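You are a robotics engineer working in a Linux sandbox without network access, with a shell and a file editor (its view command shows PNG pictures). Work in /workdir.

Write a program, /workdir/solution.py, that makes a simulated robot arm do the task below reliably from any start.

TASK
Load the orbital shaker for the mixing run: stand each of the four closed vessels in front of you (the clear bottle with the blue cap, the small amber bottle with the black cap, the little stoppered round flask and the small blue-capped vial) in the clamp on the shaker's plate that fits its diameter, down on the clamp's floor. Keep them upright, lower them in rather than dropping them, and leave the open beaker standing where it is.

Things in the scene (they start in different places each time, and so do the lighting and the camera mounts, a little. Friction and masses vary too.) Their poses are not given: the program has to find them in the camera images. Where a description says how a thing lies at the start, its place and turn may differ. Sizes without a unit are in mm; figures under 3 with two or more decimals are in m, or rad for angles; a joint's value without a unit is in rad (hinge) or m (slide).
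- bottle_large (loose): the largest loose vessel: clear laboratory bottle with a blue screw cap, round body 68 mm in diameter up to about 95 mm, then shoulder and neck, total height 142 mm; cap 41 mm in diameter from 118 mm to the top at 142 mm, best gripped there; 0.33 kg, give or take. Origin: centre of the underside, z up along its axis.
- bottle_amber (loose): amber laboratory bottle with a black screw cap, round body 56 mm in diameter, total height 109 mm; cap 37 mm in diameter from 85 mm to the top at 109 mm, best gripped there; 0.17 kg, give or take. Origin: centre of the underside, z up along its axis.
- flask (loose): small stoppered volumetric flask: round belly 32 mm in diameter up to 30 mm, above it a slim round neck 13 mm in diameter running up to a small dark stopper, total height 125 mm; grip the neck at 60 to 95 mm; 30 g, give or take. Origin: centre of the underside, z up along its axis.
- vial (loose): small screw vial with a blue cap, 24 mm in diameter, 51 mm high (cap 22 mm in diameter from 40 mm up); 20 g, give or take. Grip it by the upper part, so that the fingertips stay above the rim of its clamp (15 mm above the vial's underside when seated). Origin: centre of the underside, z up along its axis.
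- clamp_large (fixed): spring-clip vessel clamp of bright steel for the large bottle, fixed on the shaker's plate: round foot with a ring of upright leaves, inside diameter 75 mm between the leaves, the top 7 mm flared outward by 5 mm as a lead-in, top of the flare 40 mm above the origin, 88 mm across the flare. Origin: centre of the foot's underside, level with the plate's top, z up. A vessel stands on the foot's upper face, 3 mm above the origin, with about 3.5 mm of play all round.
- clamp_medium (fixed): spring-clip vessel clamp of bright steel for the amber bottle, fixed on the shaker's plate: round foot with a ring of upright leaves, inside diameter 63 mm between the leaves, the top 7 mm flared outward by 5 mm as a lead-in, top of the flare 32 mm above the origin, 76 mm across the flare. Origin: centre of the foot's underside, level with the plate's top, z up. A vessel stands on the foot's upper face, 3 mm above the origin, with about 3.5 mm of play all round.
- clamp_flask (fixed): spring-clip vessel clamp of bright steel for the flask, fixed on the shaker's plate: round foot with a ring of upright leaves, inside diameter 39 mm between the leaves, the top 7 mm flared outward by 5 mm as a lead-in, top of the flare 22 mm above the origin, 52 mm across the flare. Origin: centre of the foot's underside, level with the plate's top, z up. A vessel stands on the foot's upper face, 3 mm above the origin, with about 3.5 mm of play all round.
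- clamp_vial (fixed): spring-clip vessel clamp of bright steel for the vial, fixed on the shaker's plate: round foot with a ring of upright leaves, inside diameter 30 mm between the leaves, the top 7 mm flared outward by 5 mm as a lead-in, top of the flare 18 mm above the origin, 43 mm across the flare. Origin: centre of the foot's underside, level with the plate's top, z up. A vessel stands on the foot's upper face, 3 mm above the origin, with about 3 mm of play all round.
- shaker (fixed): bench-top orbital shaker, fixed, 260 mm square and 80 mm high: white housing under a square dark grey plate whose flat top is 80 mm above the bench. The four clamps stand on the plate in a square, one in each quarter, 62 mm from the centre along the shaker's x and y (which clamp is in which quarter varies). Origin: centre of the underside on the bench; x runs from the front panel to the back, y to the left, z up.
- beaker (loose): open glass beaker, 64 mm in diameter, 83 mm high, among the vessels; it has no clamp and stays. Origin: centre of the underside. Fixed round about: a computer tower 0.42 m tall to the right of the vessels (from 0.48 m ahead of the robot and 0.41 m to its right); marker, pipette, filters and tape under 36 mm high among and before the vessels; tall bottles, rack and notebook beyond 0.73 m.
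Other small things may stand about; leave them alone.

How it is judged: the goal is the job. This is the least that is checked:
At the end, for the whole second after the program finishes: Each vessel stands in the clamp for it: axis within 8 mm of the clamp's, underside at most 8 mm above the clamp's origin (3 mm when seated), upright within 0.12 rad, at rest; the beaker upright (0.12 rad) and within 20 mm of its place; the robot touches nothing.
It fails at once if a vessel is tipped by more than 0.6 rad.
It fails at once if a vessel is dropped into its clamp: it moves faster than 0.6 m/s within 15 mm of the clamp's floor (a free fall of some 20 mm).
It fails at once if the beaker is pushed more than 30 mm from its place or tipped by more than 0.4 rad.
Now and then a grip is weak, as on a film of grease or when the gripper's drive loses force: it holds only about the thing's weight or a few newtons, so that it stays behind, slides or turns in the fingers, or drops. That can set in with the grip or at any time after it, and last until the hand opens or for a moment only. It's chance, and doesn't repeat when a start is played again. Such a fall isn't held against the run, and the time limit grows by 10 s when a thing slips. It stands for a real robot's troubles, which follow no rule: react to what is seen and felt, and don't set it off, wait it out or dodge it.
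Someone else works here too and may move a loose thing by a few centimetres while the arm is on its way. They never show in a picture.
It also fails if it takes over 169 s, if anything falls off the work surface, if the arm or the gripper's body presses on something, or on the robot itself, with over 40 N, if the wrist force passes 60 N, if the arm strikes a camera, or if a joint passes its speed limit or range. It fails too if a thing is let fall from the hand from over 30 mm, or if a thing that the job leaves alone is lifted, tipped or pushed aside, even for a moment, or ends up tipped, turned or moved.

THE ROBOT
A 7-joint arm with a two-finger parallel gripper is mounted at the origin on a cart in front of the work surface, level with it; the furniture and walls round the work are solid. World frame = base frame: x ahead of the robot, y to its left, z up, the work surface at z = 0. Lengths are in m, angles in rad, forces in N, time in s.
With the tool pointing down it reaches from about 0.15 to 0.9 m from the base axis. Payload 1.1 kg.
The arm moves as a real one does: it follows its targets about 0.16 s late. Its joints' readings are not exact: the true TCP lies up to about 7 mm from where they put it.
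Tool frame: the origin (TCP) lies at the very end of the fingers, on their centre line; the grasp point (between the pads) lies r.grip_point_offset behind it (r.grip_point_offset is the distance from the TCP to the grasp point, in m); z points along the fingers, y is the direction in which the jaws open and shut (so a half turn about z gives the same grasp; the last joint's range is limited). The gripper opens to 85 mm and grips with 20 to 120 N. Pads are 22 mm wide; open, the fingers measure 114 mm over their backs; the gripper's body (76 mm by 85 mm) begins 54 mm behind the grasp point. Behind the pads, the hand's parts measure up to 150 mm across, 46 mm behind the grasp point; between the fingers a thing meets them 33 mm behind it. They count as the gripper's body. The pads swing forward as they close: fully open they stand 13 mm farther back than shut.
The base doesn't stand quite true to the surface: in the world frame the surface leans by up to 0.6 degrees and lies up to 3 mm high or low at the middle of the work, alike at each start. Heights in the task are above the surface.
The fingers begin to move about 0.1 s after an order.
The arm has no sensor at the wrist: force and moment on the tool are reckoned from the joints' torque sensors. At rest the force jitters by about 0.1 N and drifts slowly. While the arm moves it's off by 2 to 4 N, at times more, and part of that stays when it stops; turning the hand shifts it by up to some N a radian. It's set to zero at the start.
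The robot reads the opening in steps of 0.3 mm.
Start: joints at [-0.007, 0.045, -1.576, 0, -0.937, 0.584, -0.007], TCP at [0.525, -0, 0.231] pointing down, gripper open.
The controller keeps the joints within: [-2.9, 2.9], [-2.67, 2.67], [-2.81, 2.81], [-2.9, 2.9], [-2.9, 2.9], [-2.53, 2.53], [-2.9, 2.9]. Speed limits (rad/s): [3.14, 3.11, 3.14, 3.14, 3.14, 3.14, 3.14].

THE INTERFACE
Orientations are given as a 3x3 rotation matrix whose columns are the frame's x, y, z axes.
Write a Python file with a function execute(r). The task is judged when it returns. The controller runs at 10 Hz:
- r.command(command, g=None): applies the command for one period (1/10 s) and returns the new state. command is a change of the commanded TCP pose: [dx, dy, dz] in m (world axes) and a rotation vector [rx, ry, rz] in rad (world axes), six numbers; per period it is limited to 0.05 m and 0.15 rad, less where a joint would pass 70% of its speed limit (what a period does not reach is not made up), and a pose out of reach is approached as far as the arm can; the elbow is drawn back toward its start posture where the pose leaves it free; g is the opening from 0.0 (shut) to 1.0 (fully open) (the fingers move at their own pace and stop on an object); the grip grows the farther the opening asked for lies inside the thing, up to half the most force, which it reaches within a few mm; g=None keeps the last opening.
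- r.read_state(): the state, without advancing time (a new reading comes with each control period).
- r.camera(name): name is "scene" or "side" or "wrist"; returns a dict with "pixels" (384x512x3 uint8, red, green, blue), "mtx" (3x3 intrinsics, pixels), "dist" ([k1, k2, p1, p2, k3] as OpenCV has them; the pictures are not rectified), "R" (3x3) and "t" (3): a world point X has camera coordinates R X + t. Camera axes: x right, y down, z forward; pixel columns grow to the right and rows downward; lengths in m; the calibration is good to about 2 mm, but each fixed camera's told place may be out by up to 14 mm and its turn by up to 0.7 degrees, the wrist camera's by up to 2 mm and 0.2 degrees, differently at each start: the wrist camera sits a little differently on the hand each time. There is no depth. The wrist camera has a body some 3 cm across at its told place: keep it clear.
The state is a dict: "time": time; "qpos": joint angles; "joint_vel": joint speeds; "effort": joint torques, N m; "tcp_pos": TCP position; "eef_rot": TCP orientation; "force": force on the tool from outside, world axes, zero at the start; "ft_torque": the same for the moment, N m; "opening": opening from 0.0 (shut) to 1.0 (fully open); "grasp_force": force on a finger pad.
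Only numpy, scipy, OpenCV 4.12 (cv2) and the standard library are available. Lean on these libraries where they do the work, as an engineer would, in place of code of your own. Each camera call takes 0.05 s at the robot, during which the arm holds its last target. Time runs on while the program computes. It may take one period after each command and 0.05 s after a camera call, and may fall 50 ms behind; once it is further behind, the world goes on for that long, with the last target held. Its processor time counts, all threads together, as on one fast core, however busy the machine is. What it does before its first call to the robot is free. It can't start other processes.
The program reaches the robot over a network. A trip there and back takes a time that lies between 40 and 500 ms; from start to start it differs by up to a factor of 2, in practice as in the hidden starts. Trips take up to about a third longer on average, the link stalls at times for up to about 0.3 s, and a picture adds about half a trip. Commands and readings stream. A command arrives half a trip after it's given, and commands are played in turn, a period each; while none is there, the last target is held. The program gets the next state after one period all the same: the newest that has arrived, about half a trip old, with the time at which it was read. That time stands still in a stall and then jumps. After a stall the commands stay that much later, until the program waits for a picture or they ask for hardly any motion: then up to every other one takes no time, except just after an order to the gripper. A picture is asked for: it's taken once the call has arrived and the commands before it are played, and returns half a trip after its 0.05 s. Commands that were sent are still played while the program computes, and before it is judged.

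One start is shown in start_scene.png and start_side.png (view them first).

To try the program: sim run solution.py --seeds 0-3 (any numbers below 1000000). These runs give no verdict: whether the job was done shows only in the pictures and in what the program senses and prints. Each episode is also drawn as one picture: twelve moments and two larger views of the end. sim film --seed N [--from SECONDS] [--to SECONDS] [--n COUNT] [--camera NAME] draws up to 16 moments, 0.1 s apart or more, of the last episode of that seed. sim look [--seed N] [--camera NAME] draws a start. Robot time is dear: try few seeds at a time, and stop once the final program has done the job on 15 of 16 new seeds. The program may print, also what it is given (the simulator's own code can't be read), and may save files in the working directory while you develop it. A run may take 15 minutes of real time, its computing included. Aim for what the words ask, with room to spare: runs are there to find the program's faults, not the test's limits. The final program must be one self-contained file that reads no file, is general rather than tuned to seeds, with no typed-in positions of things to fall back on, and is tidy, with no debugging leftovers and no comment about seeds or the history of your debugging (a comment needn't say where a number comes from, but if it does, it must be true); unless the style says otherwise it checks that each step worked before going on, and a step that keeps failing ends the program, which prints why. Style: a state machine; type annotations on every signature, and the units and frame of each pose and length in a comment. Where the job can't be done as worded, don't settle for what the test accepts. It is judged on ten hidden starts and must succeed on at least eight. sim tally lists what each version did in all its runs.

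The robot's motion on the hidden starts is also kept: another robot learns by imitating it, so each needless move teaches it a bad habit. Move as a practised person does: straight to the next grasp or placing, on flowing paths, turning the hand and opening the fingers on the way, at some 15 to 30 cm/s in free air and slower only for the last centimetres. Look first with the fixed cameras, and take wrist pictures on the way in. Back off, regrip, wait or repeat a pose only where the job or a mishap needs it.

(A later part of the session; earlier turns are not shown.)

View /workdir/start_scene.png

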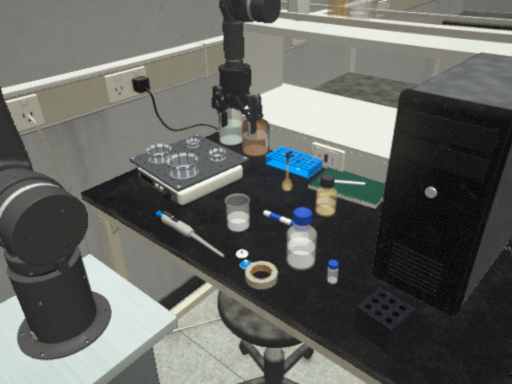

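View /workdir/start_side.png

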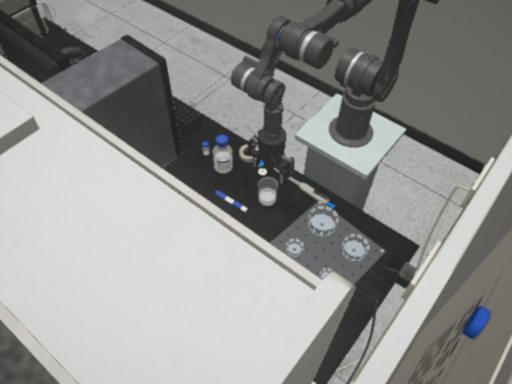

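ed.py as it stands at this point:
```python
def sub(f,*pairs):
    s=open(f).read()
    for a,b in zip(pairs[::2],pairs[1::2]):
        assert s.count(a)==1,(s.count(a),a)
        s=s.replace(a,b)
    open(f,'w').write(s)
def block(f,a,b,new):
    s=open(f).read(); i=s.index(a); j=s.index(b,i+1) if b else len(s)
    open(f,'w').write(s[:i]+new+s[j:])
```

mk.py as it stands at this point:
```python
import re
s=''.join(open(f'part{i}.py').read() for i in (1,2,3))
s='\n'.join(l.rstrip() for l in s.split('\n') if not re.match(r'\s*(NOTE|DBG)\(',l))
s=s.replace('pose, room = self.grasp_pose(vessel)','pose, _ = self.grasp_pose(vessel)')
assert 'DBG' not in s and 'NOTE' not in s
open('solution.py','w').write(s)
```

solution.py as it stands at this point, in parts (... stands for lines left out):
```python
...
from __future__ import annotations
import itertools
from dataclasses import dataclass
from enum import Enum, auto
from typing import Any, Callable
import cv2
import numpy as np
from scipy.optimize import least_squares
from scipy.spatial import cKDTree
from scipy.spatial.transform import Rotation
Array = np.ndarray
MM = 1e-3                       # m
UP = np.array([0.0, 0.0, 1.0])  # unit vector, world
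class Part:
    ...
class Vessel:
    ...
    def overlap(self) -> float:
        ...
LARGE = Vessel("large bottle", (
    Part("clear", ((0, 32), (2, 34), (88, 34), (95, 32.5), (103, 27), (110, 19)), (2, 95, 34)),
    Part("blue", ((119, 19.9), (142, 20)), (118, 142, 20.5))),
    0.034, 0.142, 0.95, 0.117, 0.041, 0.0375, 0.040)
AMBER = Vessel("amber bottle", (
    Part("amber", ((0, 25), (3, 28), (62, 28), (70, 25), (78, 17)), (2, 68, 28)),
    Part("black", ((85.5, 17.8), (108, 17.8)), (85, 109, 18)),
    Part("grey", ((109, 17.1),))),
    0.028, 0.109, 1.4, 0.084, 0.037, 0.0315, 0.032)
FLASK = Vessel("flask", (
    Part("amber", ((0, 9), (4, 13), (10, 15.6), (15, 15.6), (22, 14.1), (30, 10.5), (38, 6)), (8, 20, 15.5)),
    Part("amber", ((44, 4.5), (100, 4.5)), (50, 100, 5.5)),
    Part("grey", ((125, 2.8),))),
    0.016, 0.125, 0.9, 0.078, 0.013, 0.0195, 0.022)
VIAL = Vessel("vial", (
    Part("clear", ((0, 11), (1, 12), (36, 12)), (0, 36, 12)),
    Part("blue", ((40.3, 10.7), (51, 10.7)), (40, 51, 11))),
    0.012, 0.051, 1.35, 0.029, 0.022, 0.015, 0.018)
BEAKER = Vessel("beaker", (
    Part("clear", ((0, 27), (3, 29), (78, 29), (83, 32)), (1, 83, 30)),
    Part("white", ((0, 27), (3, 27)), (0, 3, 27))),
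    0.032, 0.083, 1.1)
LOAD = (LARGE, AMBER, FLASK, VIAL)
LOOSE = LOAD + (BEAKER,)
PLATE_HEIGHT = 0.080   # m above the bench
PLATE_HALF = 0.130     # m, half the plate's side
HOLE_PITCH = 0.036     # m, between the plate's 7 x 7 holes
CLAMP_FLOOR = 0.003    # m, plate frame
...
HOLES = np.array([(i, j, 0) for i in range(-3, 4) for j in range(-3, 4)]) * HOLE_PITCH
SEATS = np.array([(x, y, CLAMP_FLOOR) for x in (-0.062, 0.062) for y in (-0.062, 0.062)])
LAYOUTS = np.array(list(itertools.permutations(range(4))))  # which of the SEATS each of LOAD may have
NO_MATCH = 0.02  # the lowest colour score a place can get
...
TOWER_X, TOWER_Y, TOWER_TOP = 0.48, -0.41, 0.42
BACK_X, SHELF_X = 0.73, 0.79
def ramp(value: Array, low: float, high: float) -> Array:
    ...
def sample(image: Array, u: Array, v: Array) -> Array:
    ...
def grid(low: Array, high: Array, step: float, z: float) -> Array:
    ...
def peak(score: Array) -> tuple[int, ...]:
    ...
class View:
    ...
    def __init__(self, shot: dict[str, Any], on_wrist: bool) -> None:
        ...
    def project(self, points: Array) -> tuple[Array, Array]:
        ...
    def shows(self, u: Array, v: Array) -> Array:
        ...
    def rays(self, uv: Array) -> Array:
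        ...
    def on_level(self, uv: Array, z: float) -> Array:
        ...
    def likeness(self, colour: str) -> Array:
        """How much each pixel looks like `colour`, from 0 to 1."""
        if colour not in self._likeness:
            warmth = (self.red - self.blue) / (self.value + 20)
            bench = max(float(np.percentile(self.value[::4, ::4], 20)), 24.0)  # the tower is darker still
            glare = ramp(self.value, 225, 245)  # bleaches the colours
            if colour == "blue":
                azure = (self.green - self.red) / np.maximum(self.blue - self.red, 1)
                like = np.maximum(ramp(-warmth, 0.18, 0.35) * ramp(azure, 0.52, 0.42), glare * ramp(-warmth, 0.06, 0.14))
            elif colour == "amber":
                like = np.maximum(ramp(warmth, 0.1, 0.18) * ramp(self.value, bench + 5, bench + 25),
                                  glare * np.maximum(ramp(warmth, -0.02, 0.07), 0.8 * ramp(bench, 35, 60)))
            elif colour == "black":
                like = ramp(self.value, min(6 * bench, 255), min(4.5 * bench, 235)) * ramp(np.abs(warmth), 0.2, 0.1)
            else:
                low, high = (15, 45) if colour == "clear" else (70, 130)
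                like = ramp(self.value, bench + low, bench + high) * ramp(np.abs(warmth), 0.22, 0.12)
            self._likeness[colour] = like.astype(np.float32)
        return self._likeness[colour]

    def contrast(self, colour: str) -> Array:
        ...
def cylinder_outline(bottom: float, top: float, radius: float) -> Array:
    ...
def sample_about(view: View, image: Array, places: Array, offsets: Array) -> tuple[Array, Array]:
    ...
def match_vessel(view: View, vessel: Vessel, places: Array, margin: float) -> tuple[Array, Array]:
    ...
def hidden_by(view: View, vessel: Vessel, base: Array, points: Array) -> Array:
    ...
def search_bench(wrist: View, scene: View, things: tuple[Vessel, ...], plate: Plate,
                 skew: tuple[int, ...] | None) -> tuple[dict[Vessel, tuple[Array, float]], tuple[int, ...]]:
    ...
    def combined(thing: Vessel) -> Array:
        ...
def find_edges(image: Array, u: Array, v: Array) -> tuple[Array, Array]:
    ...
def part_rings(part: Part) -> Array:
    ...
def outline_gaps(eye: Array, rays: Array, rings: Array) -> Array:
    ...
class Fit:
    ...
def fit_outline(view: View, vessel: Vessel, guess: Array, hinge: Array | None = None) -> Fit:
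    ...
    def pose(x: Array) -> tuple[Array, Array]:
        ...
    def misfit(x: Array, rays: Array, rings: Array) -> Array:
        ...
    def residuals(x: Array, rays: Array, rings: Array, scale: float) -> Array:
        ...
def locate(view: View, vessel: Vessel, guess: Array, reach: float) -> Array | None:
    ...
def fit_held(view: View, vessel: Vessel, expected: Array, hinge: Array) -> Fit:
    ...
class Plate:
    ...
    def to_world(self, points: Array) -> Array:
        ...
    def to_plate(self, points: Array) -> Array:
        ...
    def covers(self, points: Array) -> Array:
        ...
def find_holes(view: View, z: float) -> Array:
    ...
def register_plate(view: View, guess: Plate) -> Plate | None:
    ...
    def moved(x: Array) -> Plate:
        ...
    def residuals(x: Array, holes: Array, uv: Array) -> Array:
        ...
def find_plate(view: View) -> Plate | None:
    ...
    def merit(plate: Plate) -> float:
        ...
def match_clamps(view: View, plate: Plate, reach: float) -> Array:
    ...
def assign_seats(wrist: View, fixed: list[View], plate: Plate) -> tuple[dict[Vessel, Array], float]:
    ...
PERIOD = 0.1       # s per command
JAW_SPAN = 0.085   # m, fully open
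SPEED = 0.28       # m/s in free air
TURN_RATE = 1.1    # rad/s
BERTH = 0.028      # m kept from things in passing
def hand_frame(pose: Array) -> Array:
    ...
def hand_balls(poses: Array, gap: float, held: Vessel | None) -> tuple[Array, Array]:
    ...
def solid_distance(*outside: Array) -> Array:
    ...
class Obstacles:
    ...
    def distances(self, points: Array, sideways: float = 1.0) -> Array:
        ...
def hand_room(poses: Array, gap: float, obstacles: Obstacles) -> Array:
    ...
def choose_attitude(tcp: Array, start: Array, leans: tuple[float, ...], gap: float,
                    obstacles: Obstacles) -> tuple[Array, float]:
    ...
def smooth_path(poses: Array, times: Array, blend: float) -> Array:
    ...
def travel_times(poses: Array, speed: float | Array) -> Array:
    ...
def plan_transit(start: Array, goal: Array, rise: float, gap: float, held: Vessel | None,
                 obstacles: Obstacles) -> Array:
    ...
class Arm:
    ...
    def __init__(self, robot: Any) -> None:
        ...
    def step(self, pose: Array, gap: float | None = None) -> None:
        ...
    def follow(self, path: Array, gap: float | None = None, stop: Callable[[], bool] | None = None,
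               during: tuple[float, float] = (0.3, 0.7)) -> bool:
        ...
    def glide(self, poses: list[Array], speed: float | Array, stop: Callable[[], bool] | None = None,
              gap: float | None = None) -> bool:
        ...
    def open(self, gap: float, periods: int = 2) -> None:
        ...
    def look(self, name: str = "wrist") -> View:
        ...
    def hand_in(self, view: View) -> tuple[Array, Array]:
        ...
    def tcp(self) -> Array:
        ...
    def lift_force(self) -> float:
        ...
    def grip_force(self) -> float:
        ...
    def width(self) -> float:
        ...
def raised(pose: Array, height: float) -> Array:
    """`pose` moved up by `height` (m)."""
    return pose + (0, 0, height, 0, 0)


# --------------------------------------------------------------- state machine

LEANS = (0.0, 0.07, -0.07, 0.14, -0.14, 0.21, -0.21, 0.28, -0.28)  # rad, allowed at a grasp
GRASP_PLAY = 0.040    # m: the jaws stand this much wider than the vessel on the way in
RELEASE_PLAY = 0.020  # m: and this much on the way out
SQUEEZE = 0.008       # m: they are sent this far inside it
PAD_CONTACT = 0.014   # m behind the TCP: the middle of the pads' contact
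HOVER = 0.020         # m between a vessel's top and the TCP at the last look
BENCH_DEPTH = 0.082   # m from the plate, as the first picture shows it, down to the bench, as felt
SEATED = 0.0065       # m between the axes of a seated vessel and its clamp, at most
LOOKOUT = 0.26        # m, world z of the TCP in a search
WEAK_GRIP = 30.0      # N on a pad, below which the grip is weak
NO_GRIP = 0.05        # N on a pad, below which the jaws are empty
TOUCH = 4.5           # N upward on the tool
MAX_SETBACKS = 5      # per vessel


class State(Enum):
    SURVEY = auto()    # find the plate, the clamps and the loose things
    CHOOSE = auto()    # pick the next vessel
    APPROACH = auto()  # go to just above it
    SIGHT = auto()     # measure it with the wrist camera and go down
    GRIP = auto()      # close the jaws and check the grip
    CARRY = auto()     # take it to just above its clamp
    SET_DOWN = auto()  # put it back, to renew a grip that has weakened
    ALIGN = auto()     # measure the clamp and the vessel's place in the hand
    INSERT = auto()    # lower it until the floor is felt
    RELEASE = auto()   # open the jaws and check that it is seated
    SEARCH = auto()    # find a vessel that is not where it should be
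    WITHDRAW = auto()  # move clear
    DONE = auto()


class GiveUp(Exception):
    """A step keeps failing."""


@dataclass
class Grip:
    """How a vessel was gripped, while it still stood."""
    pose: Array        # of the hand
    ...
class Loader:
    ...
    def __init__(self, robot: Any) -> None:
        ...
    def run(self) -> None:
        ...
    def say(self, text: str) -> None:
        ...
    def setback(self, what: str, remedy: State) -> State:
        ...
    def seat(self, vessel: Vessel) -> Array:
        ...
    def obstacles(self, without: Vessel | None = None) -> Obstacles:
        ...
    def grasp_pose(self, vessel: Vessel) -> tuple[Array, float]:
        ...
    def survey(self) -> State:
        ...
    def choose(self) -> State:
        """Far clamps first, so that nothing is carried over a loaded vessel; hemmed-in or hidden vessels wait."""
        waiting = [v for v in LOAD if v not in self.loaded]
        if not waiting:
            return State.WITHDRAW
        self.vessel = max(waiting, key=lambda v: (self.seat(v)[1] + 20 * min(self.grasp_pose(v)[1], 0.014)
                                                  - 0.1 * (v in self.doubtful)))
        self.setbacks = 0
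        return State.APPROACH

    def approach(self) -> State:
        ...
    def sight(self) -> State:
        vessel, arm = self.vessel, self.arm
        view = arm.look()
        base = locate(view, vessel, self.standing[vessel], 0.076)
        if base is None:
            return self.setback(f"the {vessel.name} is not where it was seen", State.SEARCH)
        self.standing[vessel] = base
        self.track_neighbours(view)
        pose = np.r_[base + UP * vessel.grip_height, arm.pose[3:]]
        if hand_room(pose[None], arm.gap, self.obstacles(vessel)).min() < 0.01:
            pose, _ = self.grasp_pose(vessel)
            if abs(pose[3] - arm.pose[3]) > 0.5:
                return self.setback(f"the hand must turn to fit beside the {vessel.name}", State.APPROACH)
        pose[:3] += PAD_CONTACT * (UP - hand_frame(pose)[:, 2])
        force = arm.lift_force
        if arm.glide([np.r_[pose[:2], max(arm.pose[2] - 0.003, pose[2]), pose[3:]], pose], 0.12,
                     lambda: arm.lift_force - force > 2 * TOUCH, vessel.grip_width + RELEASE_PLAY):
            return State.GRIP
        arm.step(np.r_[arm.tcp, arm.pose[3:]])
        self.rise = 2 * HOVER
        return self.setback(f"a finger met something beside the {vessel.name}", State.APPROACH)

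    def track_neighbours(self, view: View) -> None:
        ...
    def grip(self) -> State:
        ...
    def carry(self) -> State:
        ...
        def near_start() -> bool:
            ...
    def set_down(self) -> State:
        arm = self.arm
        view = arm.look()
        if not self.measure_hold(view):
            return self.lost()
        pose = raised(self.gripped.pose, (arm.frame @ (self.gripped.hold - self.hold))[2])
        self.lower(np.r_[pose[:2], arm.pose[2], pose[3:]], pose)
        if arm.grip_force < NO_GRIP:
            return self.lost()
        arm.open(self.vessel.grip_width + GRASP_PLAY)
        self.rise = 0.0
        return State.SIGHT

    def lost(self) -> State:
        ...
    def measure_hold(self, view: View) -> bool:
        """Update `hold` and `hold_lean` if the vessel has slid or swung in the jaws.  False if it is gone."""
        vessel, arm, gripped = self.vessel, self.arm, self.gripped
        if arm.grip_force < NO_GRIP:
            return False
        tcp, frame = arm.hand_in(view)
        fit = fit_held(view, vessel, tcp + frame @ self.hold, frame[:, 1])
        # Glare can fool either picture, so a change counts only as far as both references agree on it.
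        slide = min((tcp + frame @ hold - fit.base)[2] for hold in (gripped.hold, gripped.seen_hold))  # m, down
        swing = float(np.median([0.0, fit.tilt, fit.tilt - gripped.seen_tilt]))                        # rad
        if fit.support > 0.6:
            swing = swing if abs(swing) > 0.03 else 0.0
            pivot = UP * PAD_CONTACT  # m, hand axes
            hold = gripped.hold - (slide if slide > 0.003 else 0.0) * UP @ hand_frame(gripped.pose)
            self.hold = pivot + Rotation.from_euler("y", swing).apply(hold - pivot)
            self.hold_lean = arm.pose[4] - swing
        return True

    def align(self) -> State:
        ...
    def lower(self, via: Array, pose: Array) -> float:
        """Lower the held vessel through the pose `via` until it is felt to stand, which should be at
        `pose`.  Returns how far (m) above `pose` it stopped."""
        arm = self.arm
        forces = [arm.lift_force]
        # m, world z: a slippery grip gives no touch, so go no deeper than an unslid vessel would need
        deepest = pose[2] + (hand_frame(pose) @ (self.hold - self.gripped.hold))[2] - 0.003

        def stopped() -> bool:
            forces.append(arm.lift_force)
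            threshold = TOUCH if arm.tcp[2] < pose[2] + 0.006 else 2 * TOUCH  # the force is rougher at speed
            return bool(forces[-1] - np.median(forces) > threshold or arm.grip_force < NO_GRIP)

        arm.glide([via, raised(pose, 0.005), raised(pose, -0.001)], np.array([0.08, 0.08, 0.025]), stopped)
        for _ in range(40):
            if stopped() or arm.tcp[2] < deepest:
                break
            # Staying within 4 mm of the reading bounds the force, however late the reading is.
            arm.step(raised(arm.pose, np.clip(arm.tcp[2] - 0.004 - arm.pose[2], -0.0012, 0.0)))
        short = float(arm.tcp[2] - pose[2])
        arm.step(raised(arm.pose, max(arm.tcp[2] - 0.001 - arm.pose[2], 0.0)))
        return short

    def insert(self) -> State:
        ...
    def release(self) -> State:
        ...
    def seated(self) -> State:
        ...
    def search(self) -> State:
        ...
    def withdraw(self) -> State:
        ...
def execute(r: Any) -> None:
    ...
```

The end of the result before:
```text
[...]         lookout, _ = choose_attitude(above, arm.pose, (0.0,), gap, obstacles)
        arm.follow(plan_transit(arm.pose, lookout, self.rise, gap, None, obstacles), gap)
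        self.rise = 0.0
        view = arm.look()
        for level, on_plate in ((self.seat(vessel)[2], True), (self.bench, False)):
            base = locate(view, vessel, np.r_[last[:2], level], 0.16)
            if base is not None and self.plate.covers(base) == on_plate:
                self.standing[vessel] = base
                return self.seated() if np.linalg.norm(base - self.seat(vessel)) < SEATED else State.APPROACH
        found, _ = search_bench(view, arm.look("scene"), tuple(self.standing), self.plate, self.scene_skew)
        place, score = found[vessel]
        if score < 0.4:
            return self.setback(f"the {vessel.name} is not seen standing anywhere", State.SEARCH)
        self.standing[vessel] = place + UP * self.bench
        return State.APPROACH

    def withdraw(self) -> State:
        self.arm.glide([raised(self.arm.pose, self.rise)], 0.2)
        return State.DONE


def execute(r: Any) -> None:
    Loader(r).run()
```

```bash
cd /workdir; python3 - <<'E'
from ed import *
sub('part3.py','''            swing = swing if abs(swing) > 0.03 else 0.0
''','''            self.hold_lean = arm.pose[4] - (swing if abs(swing) > 0.03 else 0.0)
''','''Rotation.from_euler("y", swing).apply(hold - pivot)
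            self.hold_lean = arm.pose[4] - swing
''','''Rotation.from_euler("y", gripped.pose[4] - self.hold_lean).apply(hold - pivot)
''','''        arm = self.arm
        view = arm.look()
        if not self.measure_hold(view):''','''        arm = self.arm
        arm.follow(np.tile(arm.pose, (2, 1)))  # the vessel may go on sliding until the arm has stopped
        if not self.measure_hold(arm.look()):''',
'''        if arm.glide([np.r_[pose[:2], max(arm.pose[2] - 0.003, pose[2]), pose[3:]], pose], 0.12,
                     lambda: arm.lift_force - force > 2 * TOUCH, vessel.grip_width + RELEASE_PLAY):''',
'''        over = np.r_[pose[:2], max(arm.pose[2] - 0.003, pose[2]), pose[3:]]  # pose: centred before going down
        if arm.glide([over, pose], 0.12, lambda: arm.lift_force - force > 2 * TOUCH, vessel.grip_width + RELEASE_PLAY):''',
"Far clamps first, so that nothing is carried over a loaded vessel;","Far clamps first, so that little is carried over loaded vessels;",
"    pose: Array        # of the hand","    pose: Array        # of the hand; m and rad, world")
sub('part1.py',"* ramp(azure, 0.52, 0.42), glare *","* ramp(azure, 0.52, 0.42),\n                                  glare *")
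E
python3 mk.py; cat > ends.py <<'E'
import re,cv2,numpy as np,sys
ims=[]
for s,p in re.findall(r'seed (\d+) drawn, picture: (\S+)',open(sys.argv[1]).read()):
    f=cv2.imread(p); im=np.hstack([f[675:,:600],cv2.resize(f[500:630,960:1140],(630,450),interpolation=cv2.INTER_CUBIC)]); im=cv2.resize(im,None,fx=.78,fy=.78,interpolation=cv2.INTER_AREA)
    cv2.putText(im,s,(10,50),0,1,(0,255,255),2); ims.append(im)
cv2.imwrite('m.png',np.vstack([np.hstack(ims[i:i+2]) for i in range(0,len(ims),2)]))
E
sim run solution.py --seeds 1000-1007 > f1.txt; sed 's/(forces.*limit)//' f1.txt | grep -v -e drawn -e printed -e 'stands in'; python3 ends.py f1.txt
```

View /workdir/m.png

```text
seed 1000: ran (41.28 s, 0.33 s of it while the program computed)
  peaks : {'wrist_N': 26.67, 'joint_speed': 0.23}; upsets: ['bottle_large was moved 30 mm at 2.2 s']
     39.8 s  all four vessels are loaded
seed 1001: ran (41.64 s, 0.28 s of it while the program computed)
  peaks : {'wrist_N': 25.79, 'joint_speed': 0.17}; upsets: ['bottle_large was moved 31 mm at 3.0 s']
     40.1 s  all four vessels are loaded
seed 1002: ran (42.76 s, 0.36 s of it while the program computed)
  peaks : {'wrist_N': 26.4, 'joint_speed': 0.22}
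     41.2 s  all four vessels are loaded
seed 1003: ran (41.78 s, 0.29 s of it while the program computed)
  peaks : {'wrist_N': 25.6, 'joint_speed': 0.2}; upsets: ['bottle_large was moved 34 mm at 2.0 s']
     40.3 s  all four vessels are loaded
seed 1004: ran (42.3 s, 0.26 s of it while the program computed)
  peaks : {'wrist_N': 27.37, 'joint_speed': 0.21}; upsets: ['bottle_large was moved 32 mm at 1.8 s']
     40.8 s  all four vessels are loaded
seed 1005: ran (44.1 s, 0.33 s of it while the program computed)
  peaks : {'wrist_N': 27.39, 'joint_speed': 0.21}
     14.0 s  the grip on the vial gives way
     42.7 s  all four vessels are loaded
seed 1006: ran (42.1 s, 0.28 s of it while the program computed)
  peaks : {'wrist_N': 24.44, 'joint_speed': 0.21}; upsets: ['bottle_large was moved 27 mm at 11.0 s']
     40.6 s  all four vessels are loaded
seed 1007: ran (42.56 s, 0.47 s of it while the program computed)
  peaks : {'wrist_N': 27.12, 'joint_speed': 0.2}; upsets: ['bottle_large was moved 19 mm at 1.6 s']
     32.9 s  the grip on the flask gives way
     41.1 s  all four vessels are loaded
8 run
```

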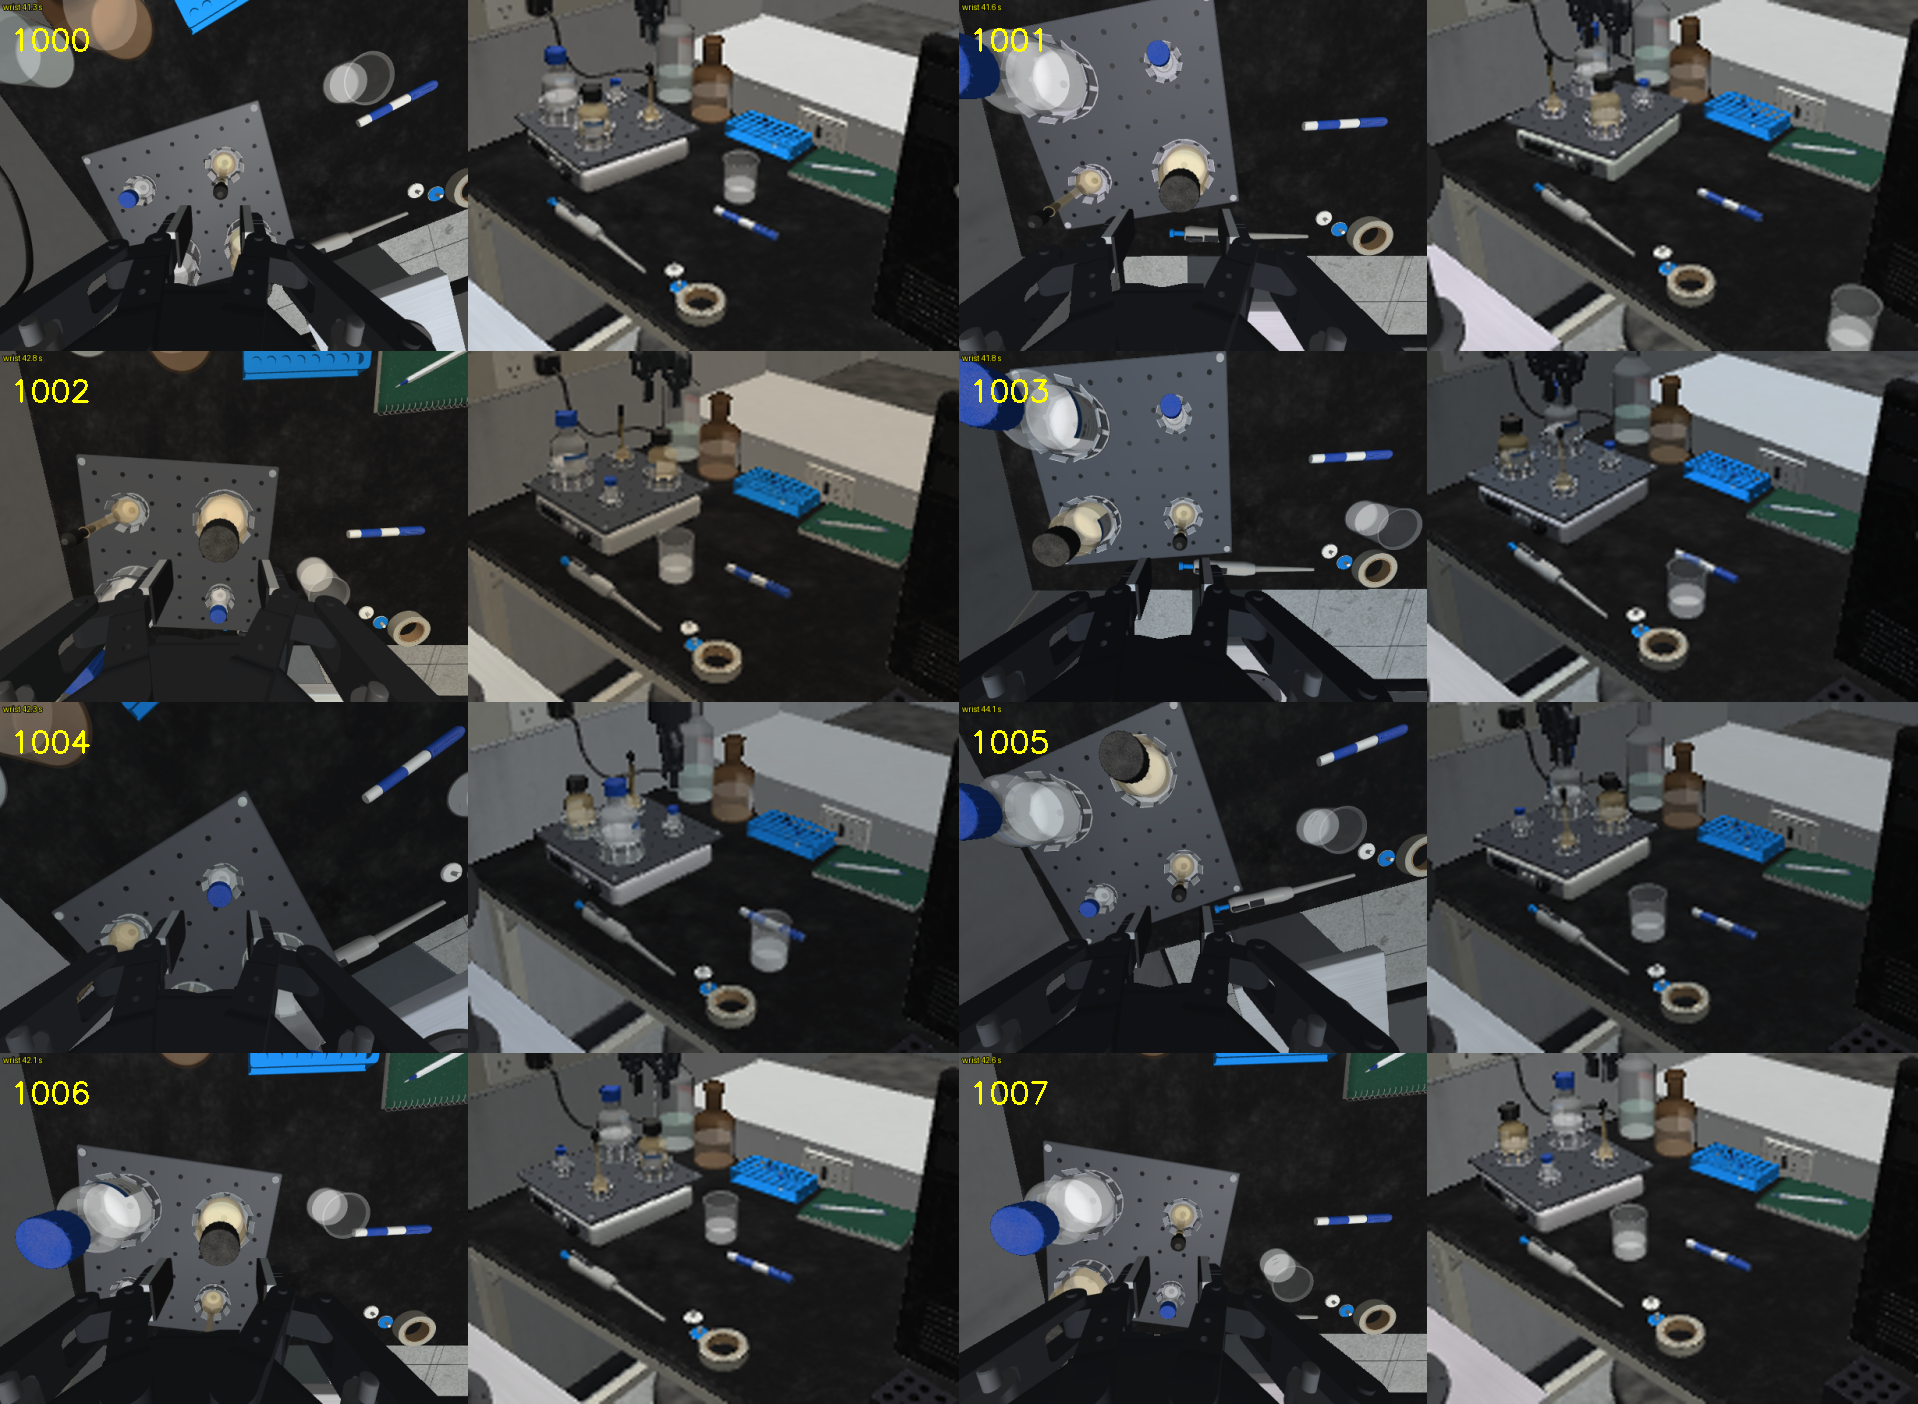

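```bash
cd /workdir; sim run solution.py --seeds 1008-1015 > f2.txt; sed 's/(forces.*limit)//' f2.txt | grep -v -e drawn -e printed -e 'stands in'; python3 ends.py f2.txt
```

View /workdir/m.png

```text
seed 1008: ran (41.14 s, 0.28 s of it while the program computed)
  peaks : {'wrist_N': 28.98, 'joint_speed': 0.25}; upsets: ['bottle_large was moved 19 mm at 1.6 s']
     39.7 s  all four vessels are loaded
seed 1009: ran (39.28 s, 0.29 s of it while the program computed)
  peaks : {'wrist_N': 22.66, 'joint_speed': 0.19}; upsets: ['bottle_large was moved 32 mm at 1.5 s']
     37.8 s  all four vessels are loaded
seed 1010: ran (40.75 s, 0.38 s of it while the program computed)
  peaks : {'wrist_N': 29.6, 'joint_speed': 0.19}
     39.2 s  all four vessels are loaded
seed 1011: ran (42.33 s, 0.32 s of it while the program computed)
  peaks : {'wrist_N': 24.24, 'joint_speed': 0.2}; upsets: ['bottle_large was moved 32 mm at 3.5 s']
     40.9 s  all four vessels are loaded
seed 1012: ran (37.84 s, 0.28 s of it while the program computed)
  peaks : {'wrist_N': 25.43, 'joint_speed': 0.19}
     36.4 s  all four vessels are loaded
seed 1013: ran (33.41 s, 0.27 s of it while the program computed)
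  peaks : {'wrist_N': 54.86, 'joint_speed': 0.3}; upsets: ['bottle_large was moved 30 mm at 2.9 s']
     19.1 s  the large bottle caught on its clamp
     21.7 s  the large bottle caught on its clamp
     24.3 s  the large bottle caught on its clamp
     26.9 s  the large bottle caught on its clamp
     29.4 s  the large bottle caught on its clamp
     31.9 s  giving up in state INSERT: the large bottle caught on its clamp
seed 1014: ran (40.68 s, 0.45 s of it while the program computed)
  peaks : {'wrist_N': 29.03, 'joint_speed': 0.23}
     39.2 s  all four vessels are loaded
seed 1015: ran (42.57 s, 0.28 s of it while the program computed)
  peaks : {'wrist_N': 27.9, 'joint_speed': 0.19}; upsets: ['bottle_large was moved 29 mm at 13.0 s']
     40.9 s  all four vessels are loaded
8 run
```

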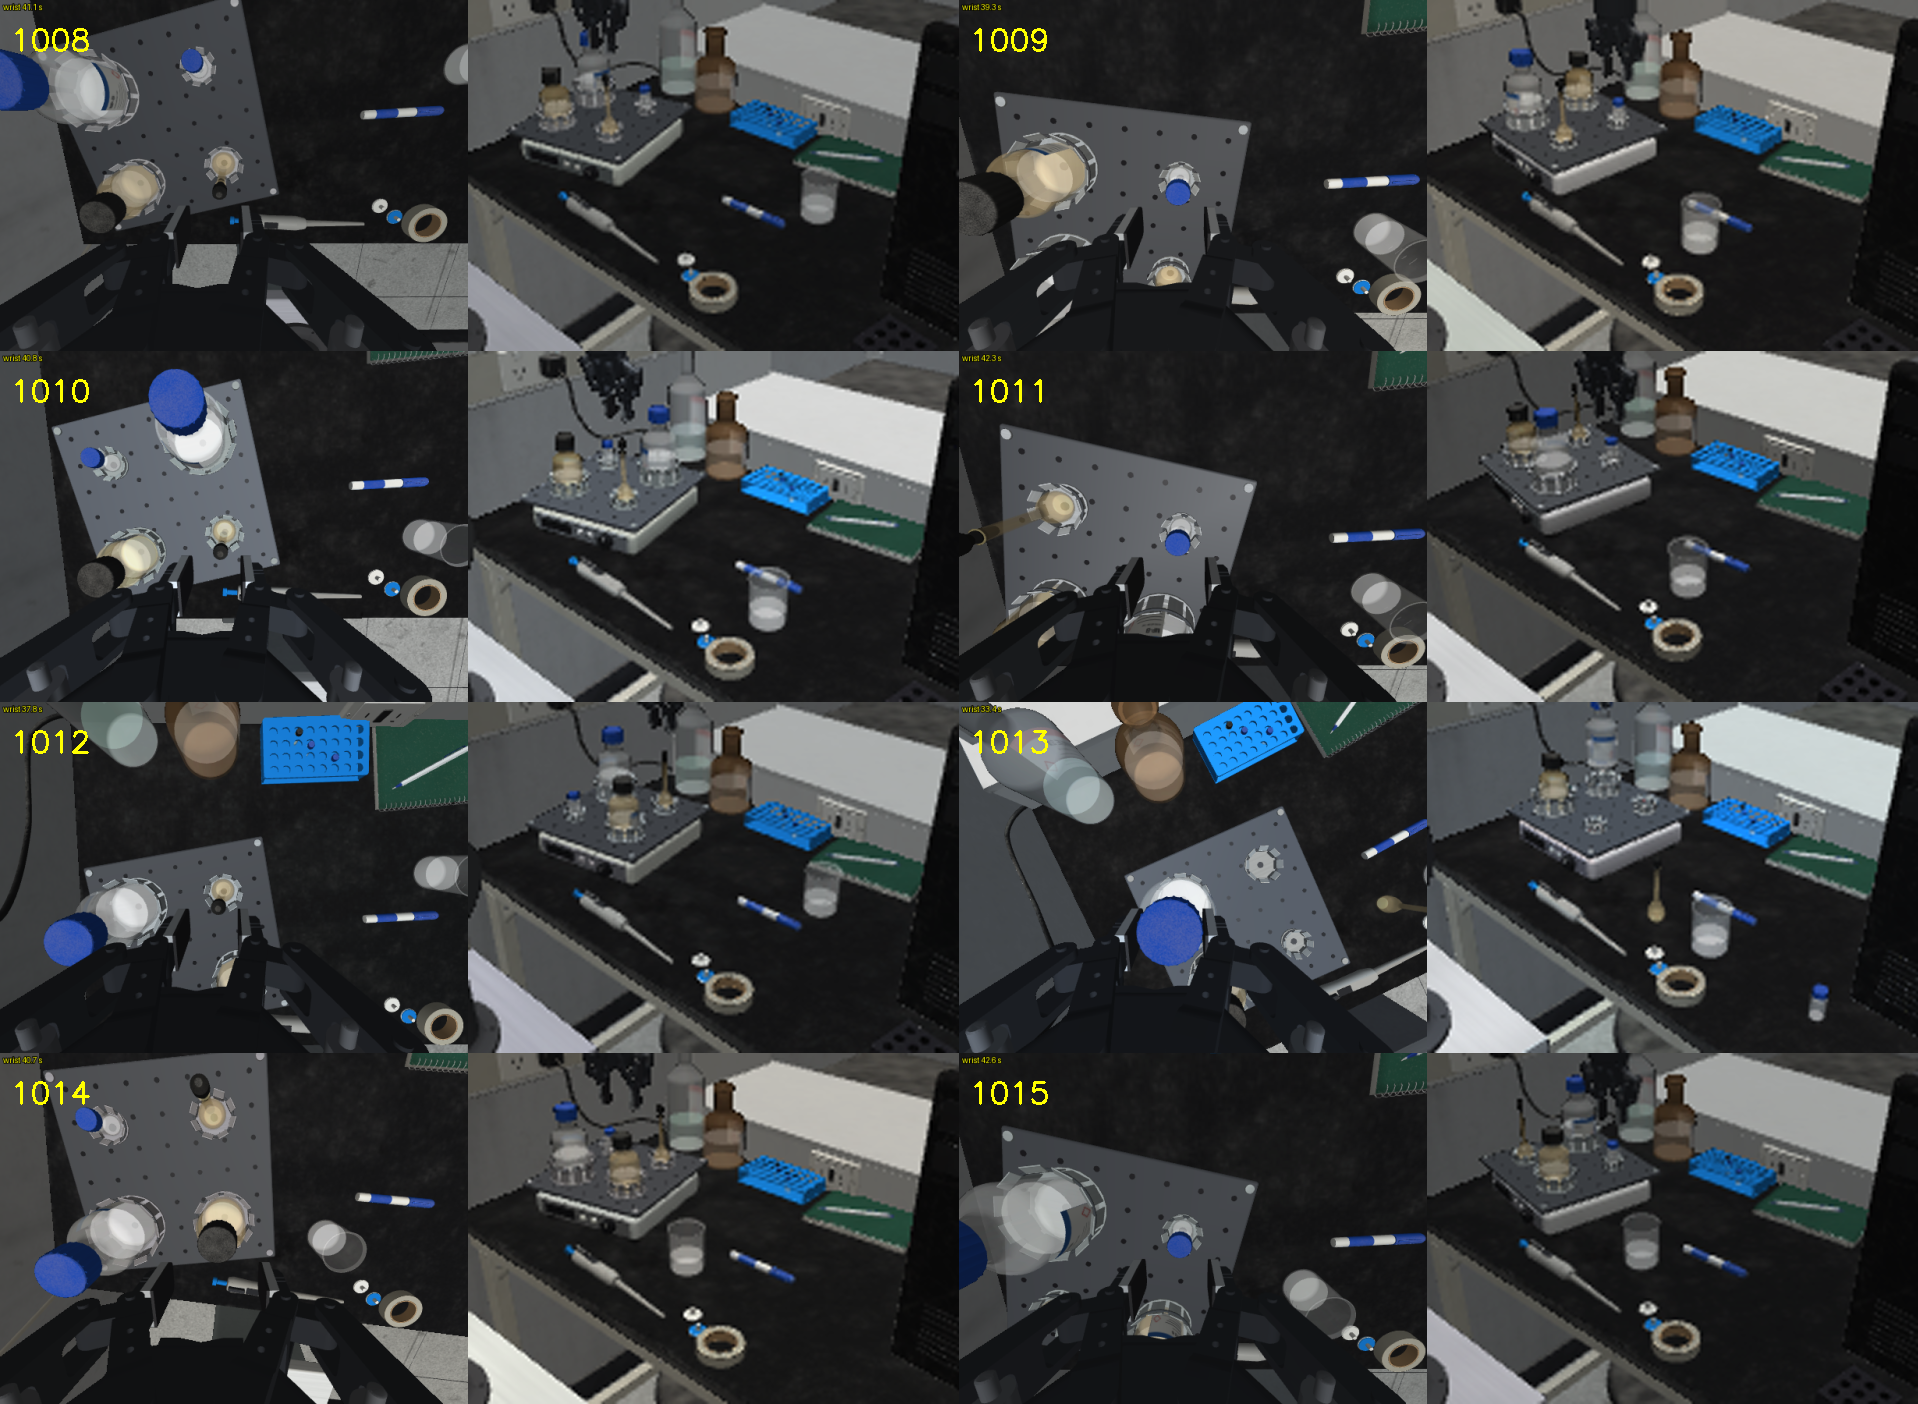

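```bash
cd /workdir; a=$(sim film --seed 1013 --from 12.8 --to 19.4 --n 12 --camera wrist | sed 's/.*: //'); b=$(sim film --seed 1013 --from 17.2 --to 19.0 --n 4 --camera scene | sed 's/.*: //'); python3 - "$a" "$b" <<'E'
import cv2,sys,numpy as np
a,b=(cv2.imread(p) for p in sys.argv[1:]);print(a.shape,b.shape)
b=cv2.resize(b,(a.shape[1],b.shape[0]*a.shape[1]//b.shape[1]))
cv2.imwrite('m.png',cv2.resize(np.vstack([a,b]),None,fx=1.4,fy=1.4,interpolation=cv2.INTER_CUBIC))
E
sim tally | tail -14 | cut -c1-220; grep -nE 'open\(|pickle|seed|DBG|NOTE' solution.py
```

View /workdir/m.png

```text
(675, 1200, 3) (900, 1200, 3)
version 1, probe0.py: 4 runs, on seeds 0-3; peak wrist force 0 N, highest fall 0 mm, largest shift of a thing to be left alone 0 mm
version 2, probe0.py: 12 runs, on seeds 4-15; peak wrist force 0 N, highest fall 0 mm, largest shift of a thing to be left alone 0 mm
version 3, probe1.py: 1 runs, on seeds 0; peak wrist force 1 N, highest fall 0 mm, largest shift of a thing to be left alone 0 mm
version 4, probe0.py: 32 runs, on seeds 16-47; peak wrist force 0 N, highest fall 0 mm, largest shift of a thing to be left alone 0 mm
version 5, dev.py: 2 runs, on seeds 0-1; peak wrist force 30 N, highest fall 1 mm, largest shift of a thing to be left alone 0 mm
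version 6, dev.py: 6 runs, on seeds 2-7; peak wrist force 60 N, highest fall 0 mm, largest shift of a thing to be left alone 0 mm
version 7, dev.py: 8 runs, on seeds 4,7-13; peak wrist force 39 N, highest fall 0 mm, largest shift of a thing to be left alone 0 mm
version 8, dev.py: 8 runs, on seeds 8,14-20; peak wrist force 29 N, highest fall 0 mm, largest shift of a thing to be left alone 0 mm
version 9, dev.py: 1 runs, on seeds 24; peak wrist force 28 N, highest fall 0 mm, largest shift of a thing to be left alone 0 mm
version 10, dev.py: 5 runs, on seeds 23,25,36,41-42; peak wrist force 28 N, highest fall 0 mm, largest shift of a thing to be left alone 0 mm
version 11, solution.py as it stands: 16 runs, on seeds 1000-1015; peak wrist force 55 N, highest fall 0 mm, largest shift of a thing to be left alone 0 mm
667:    def open(self, gap: float, periods: int = 2) -> None:
895:            arm.open(vessel.grip_width + GRASP_PLAY)
900:            arm.open(vessel.grip_width + RELEASE_PLAY, 4)
933:        arm.open(self.vessel.grip_width + GRASP_PLAY)
1013:        arm.open(vessel.grip_width + RELEASE_PLAY)
```

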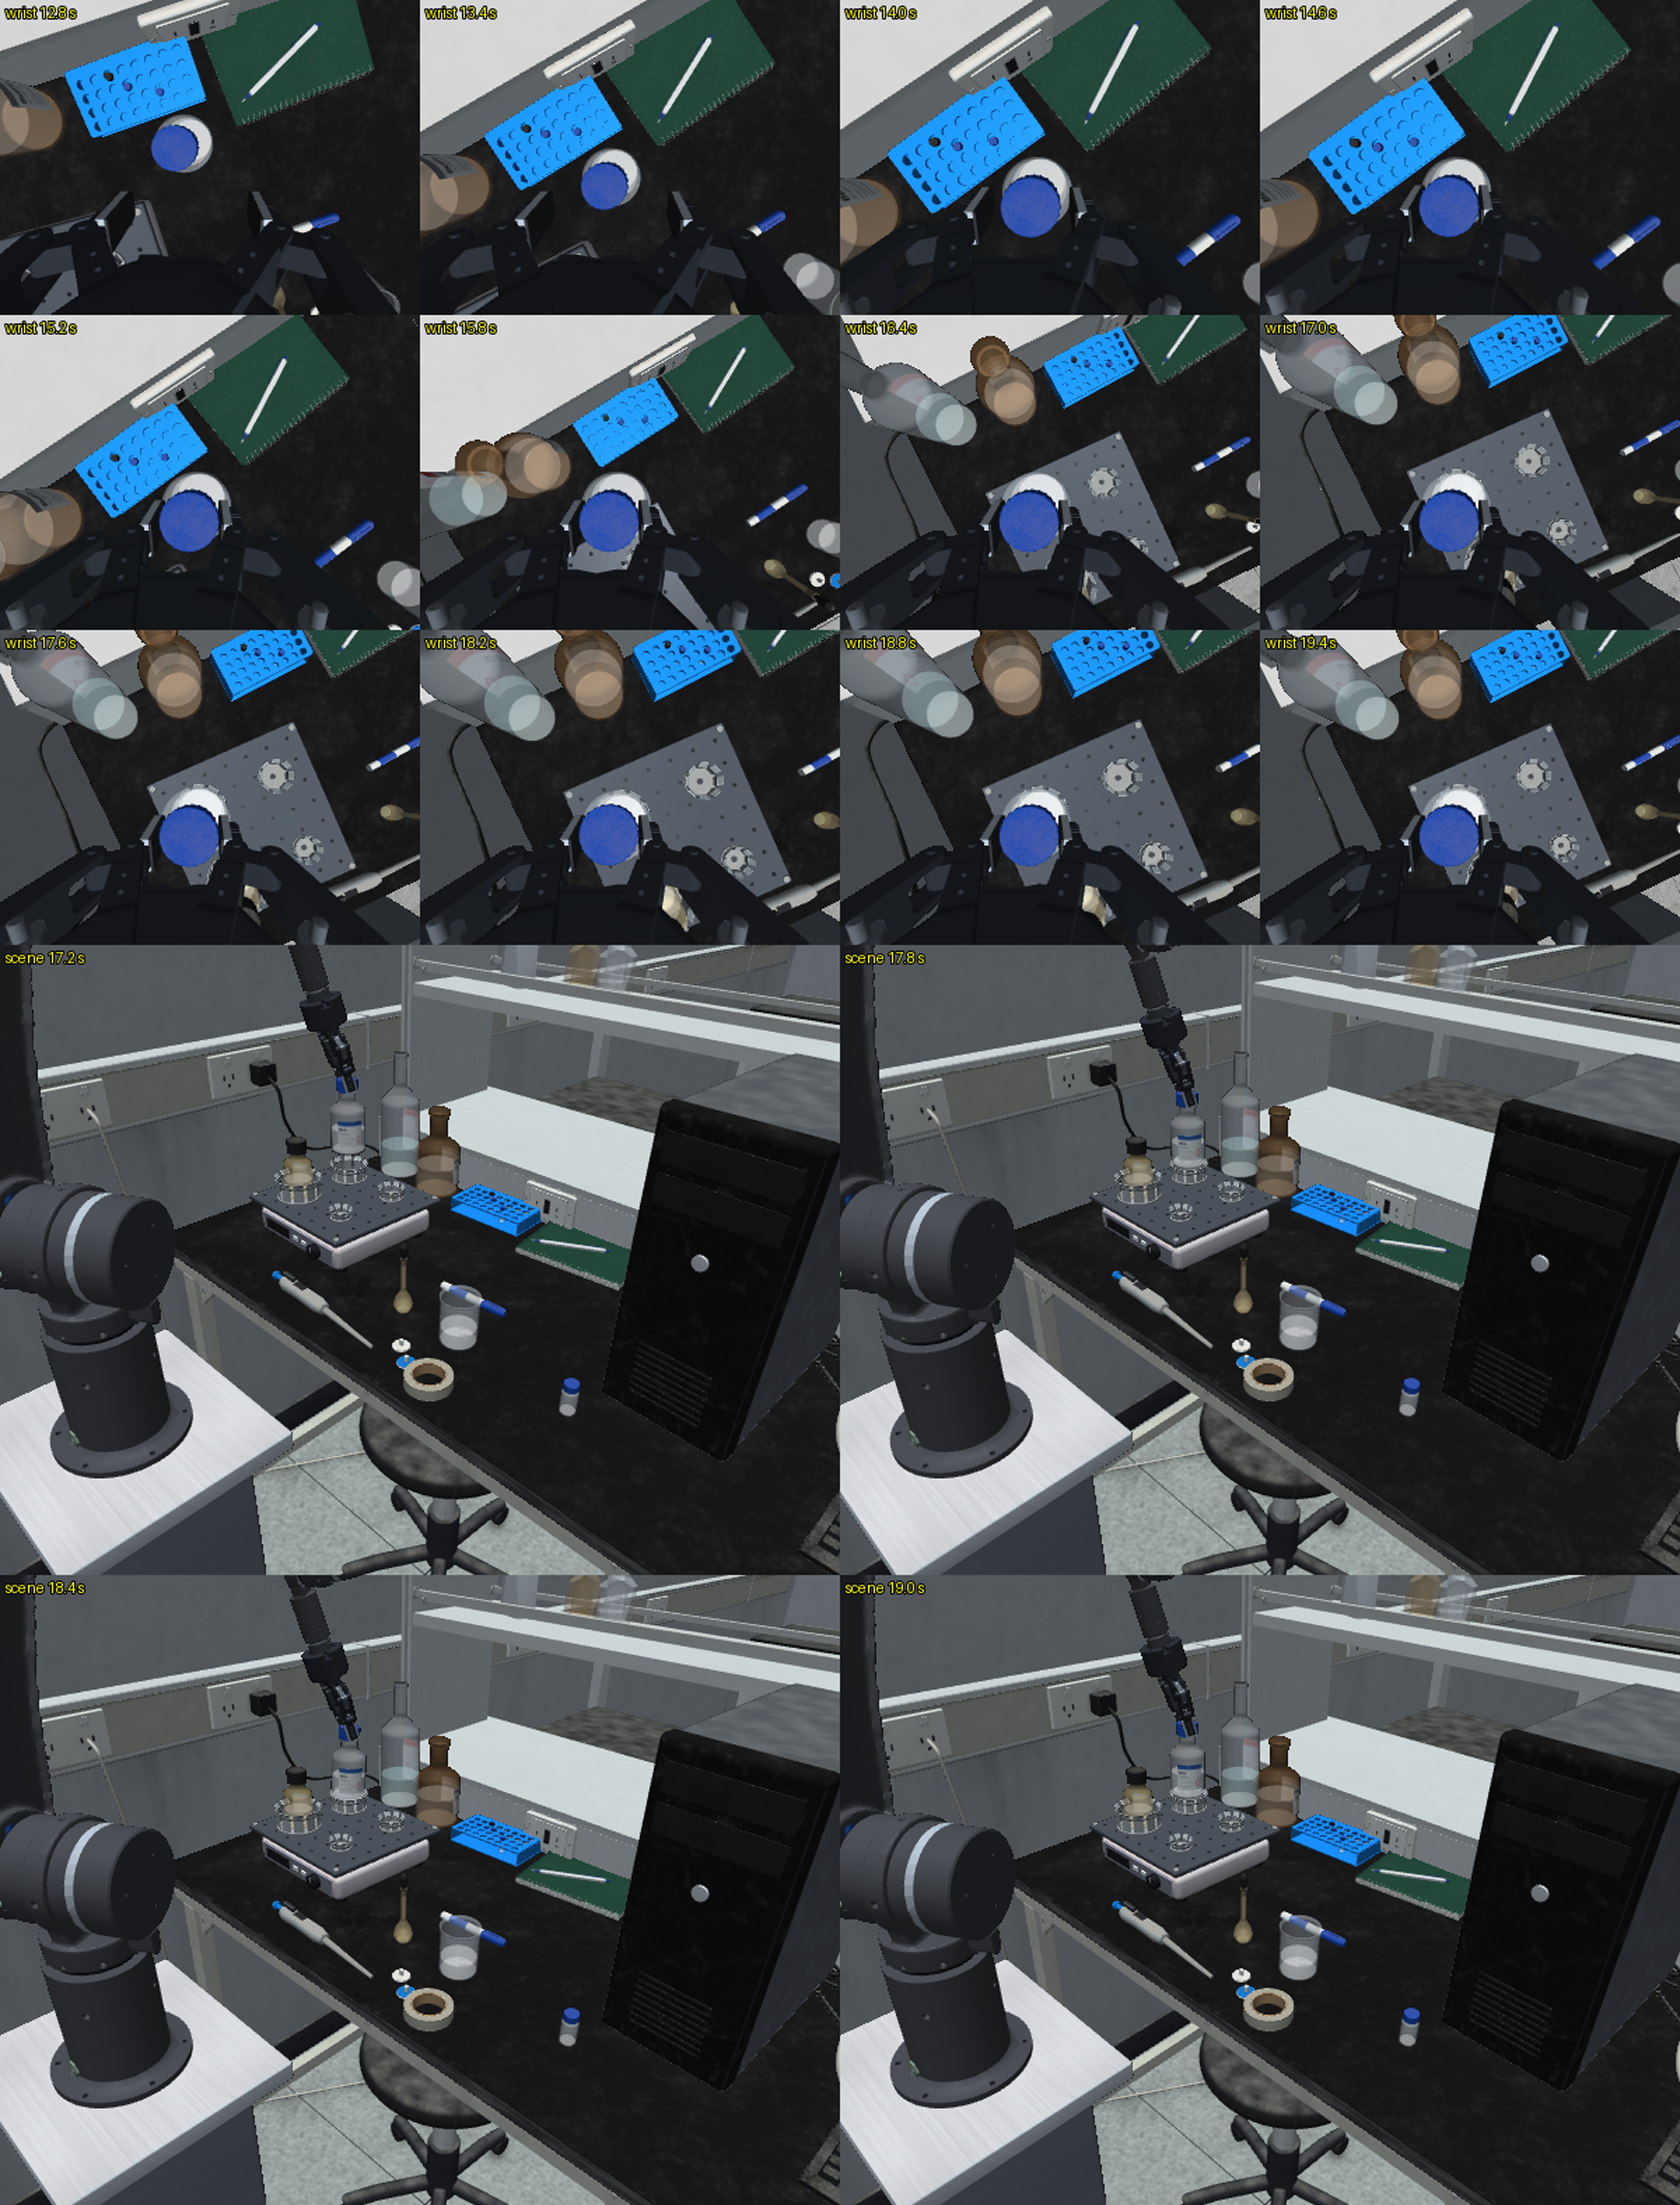

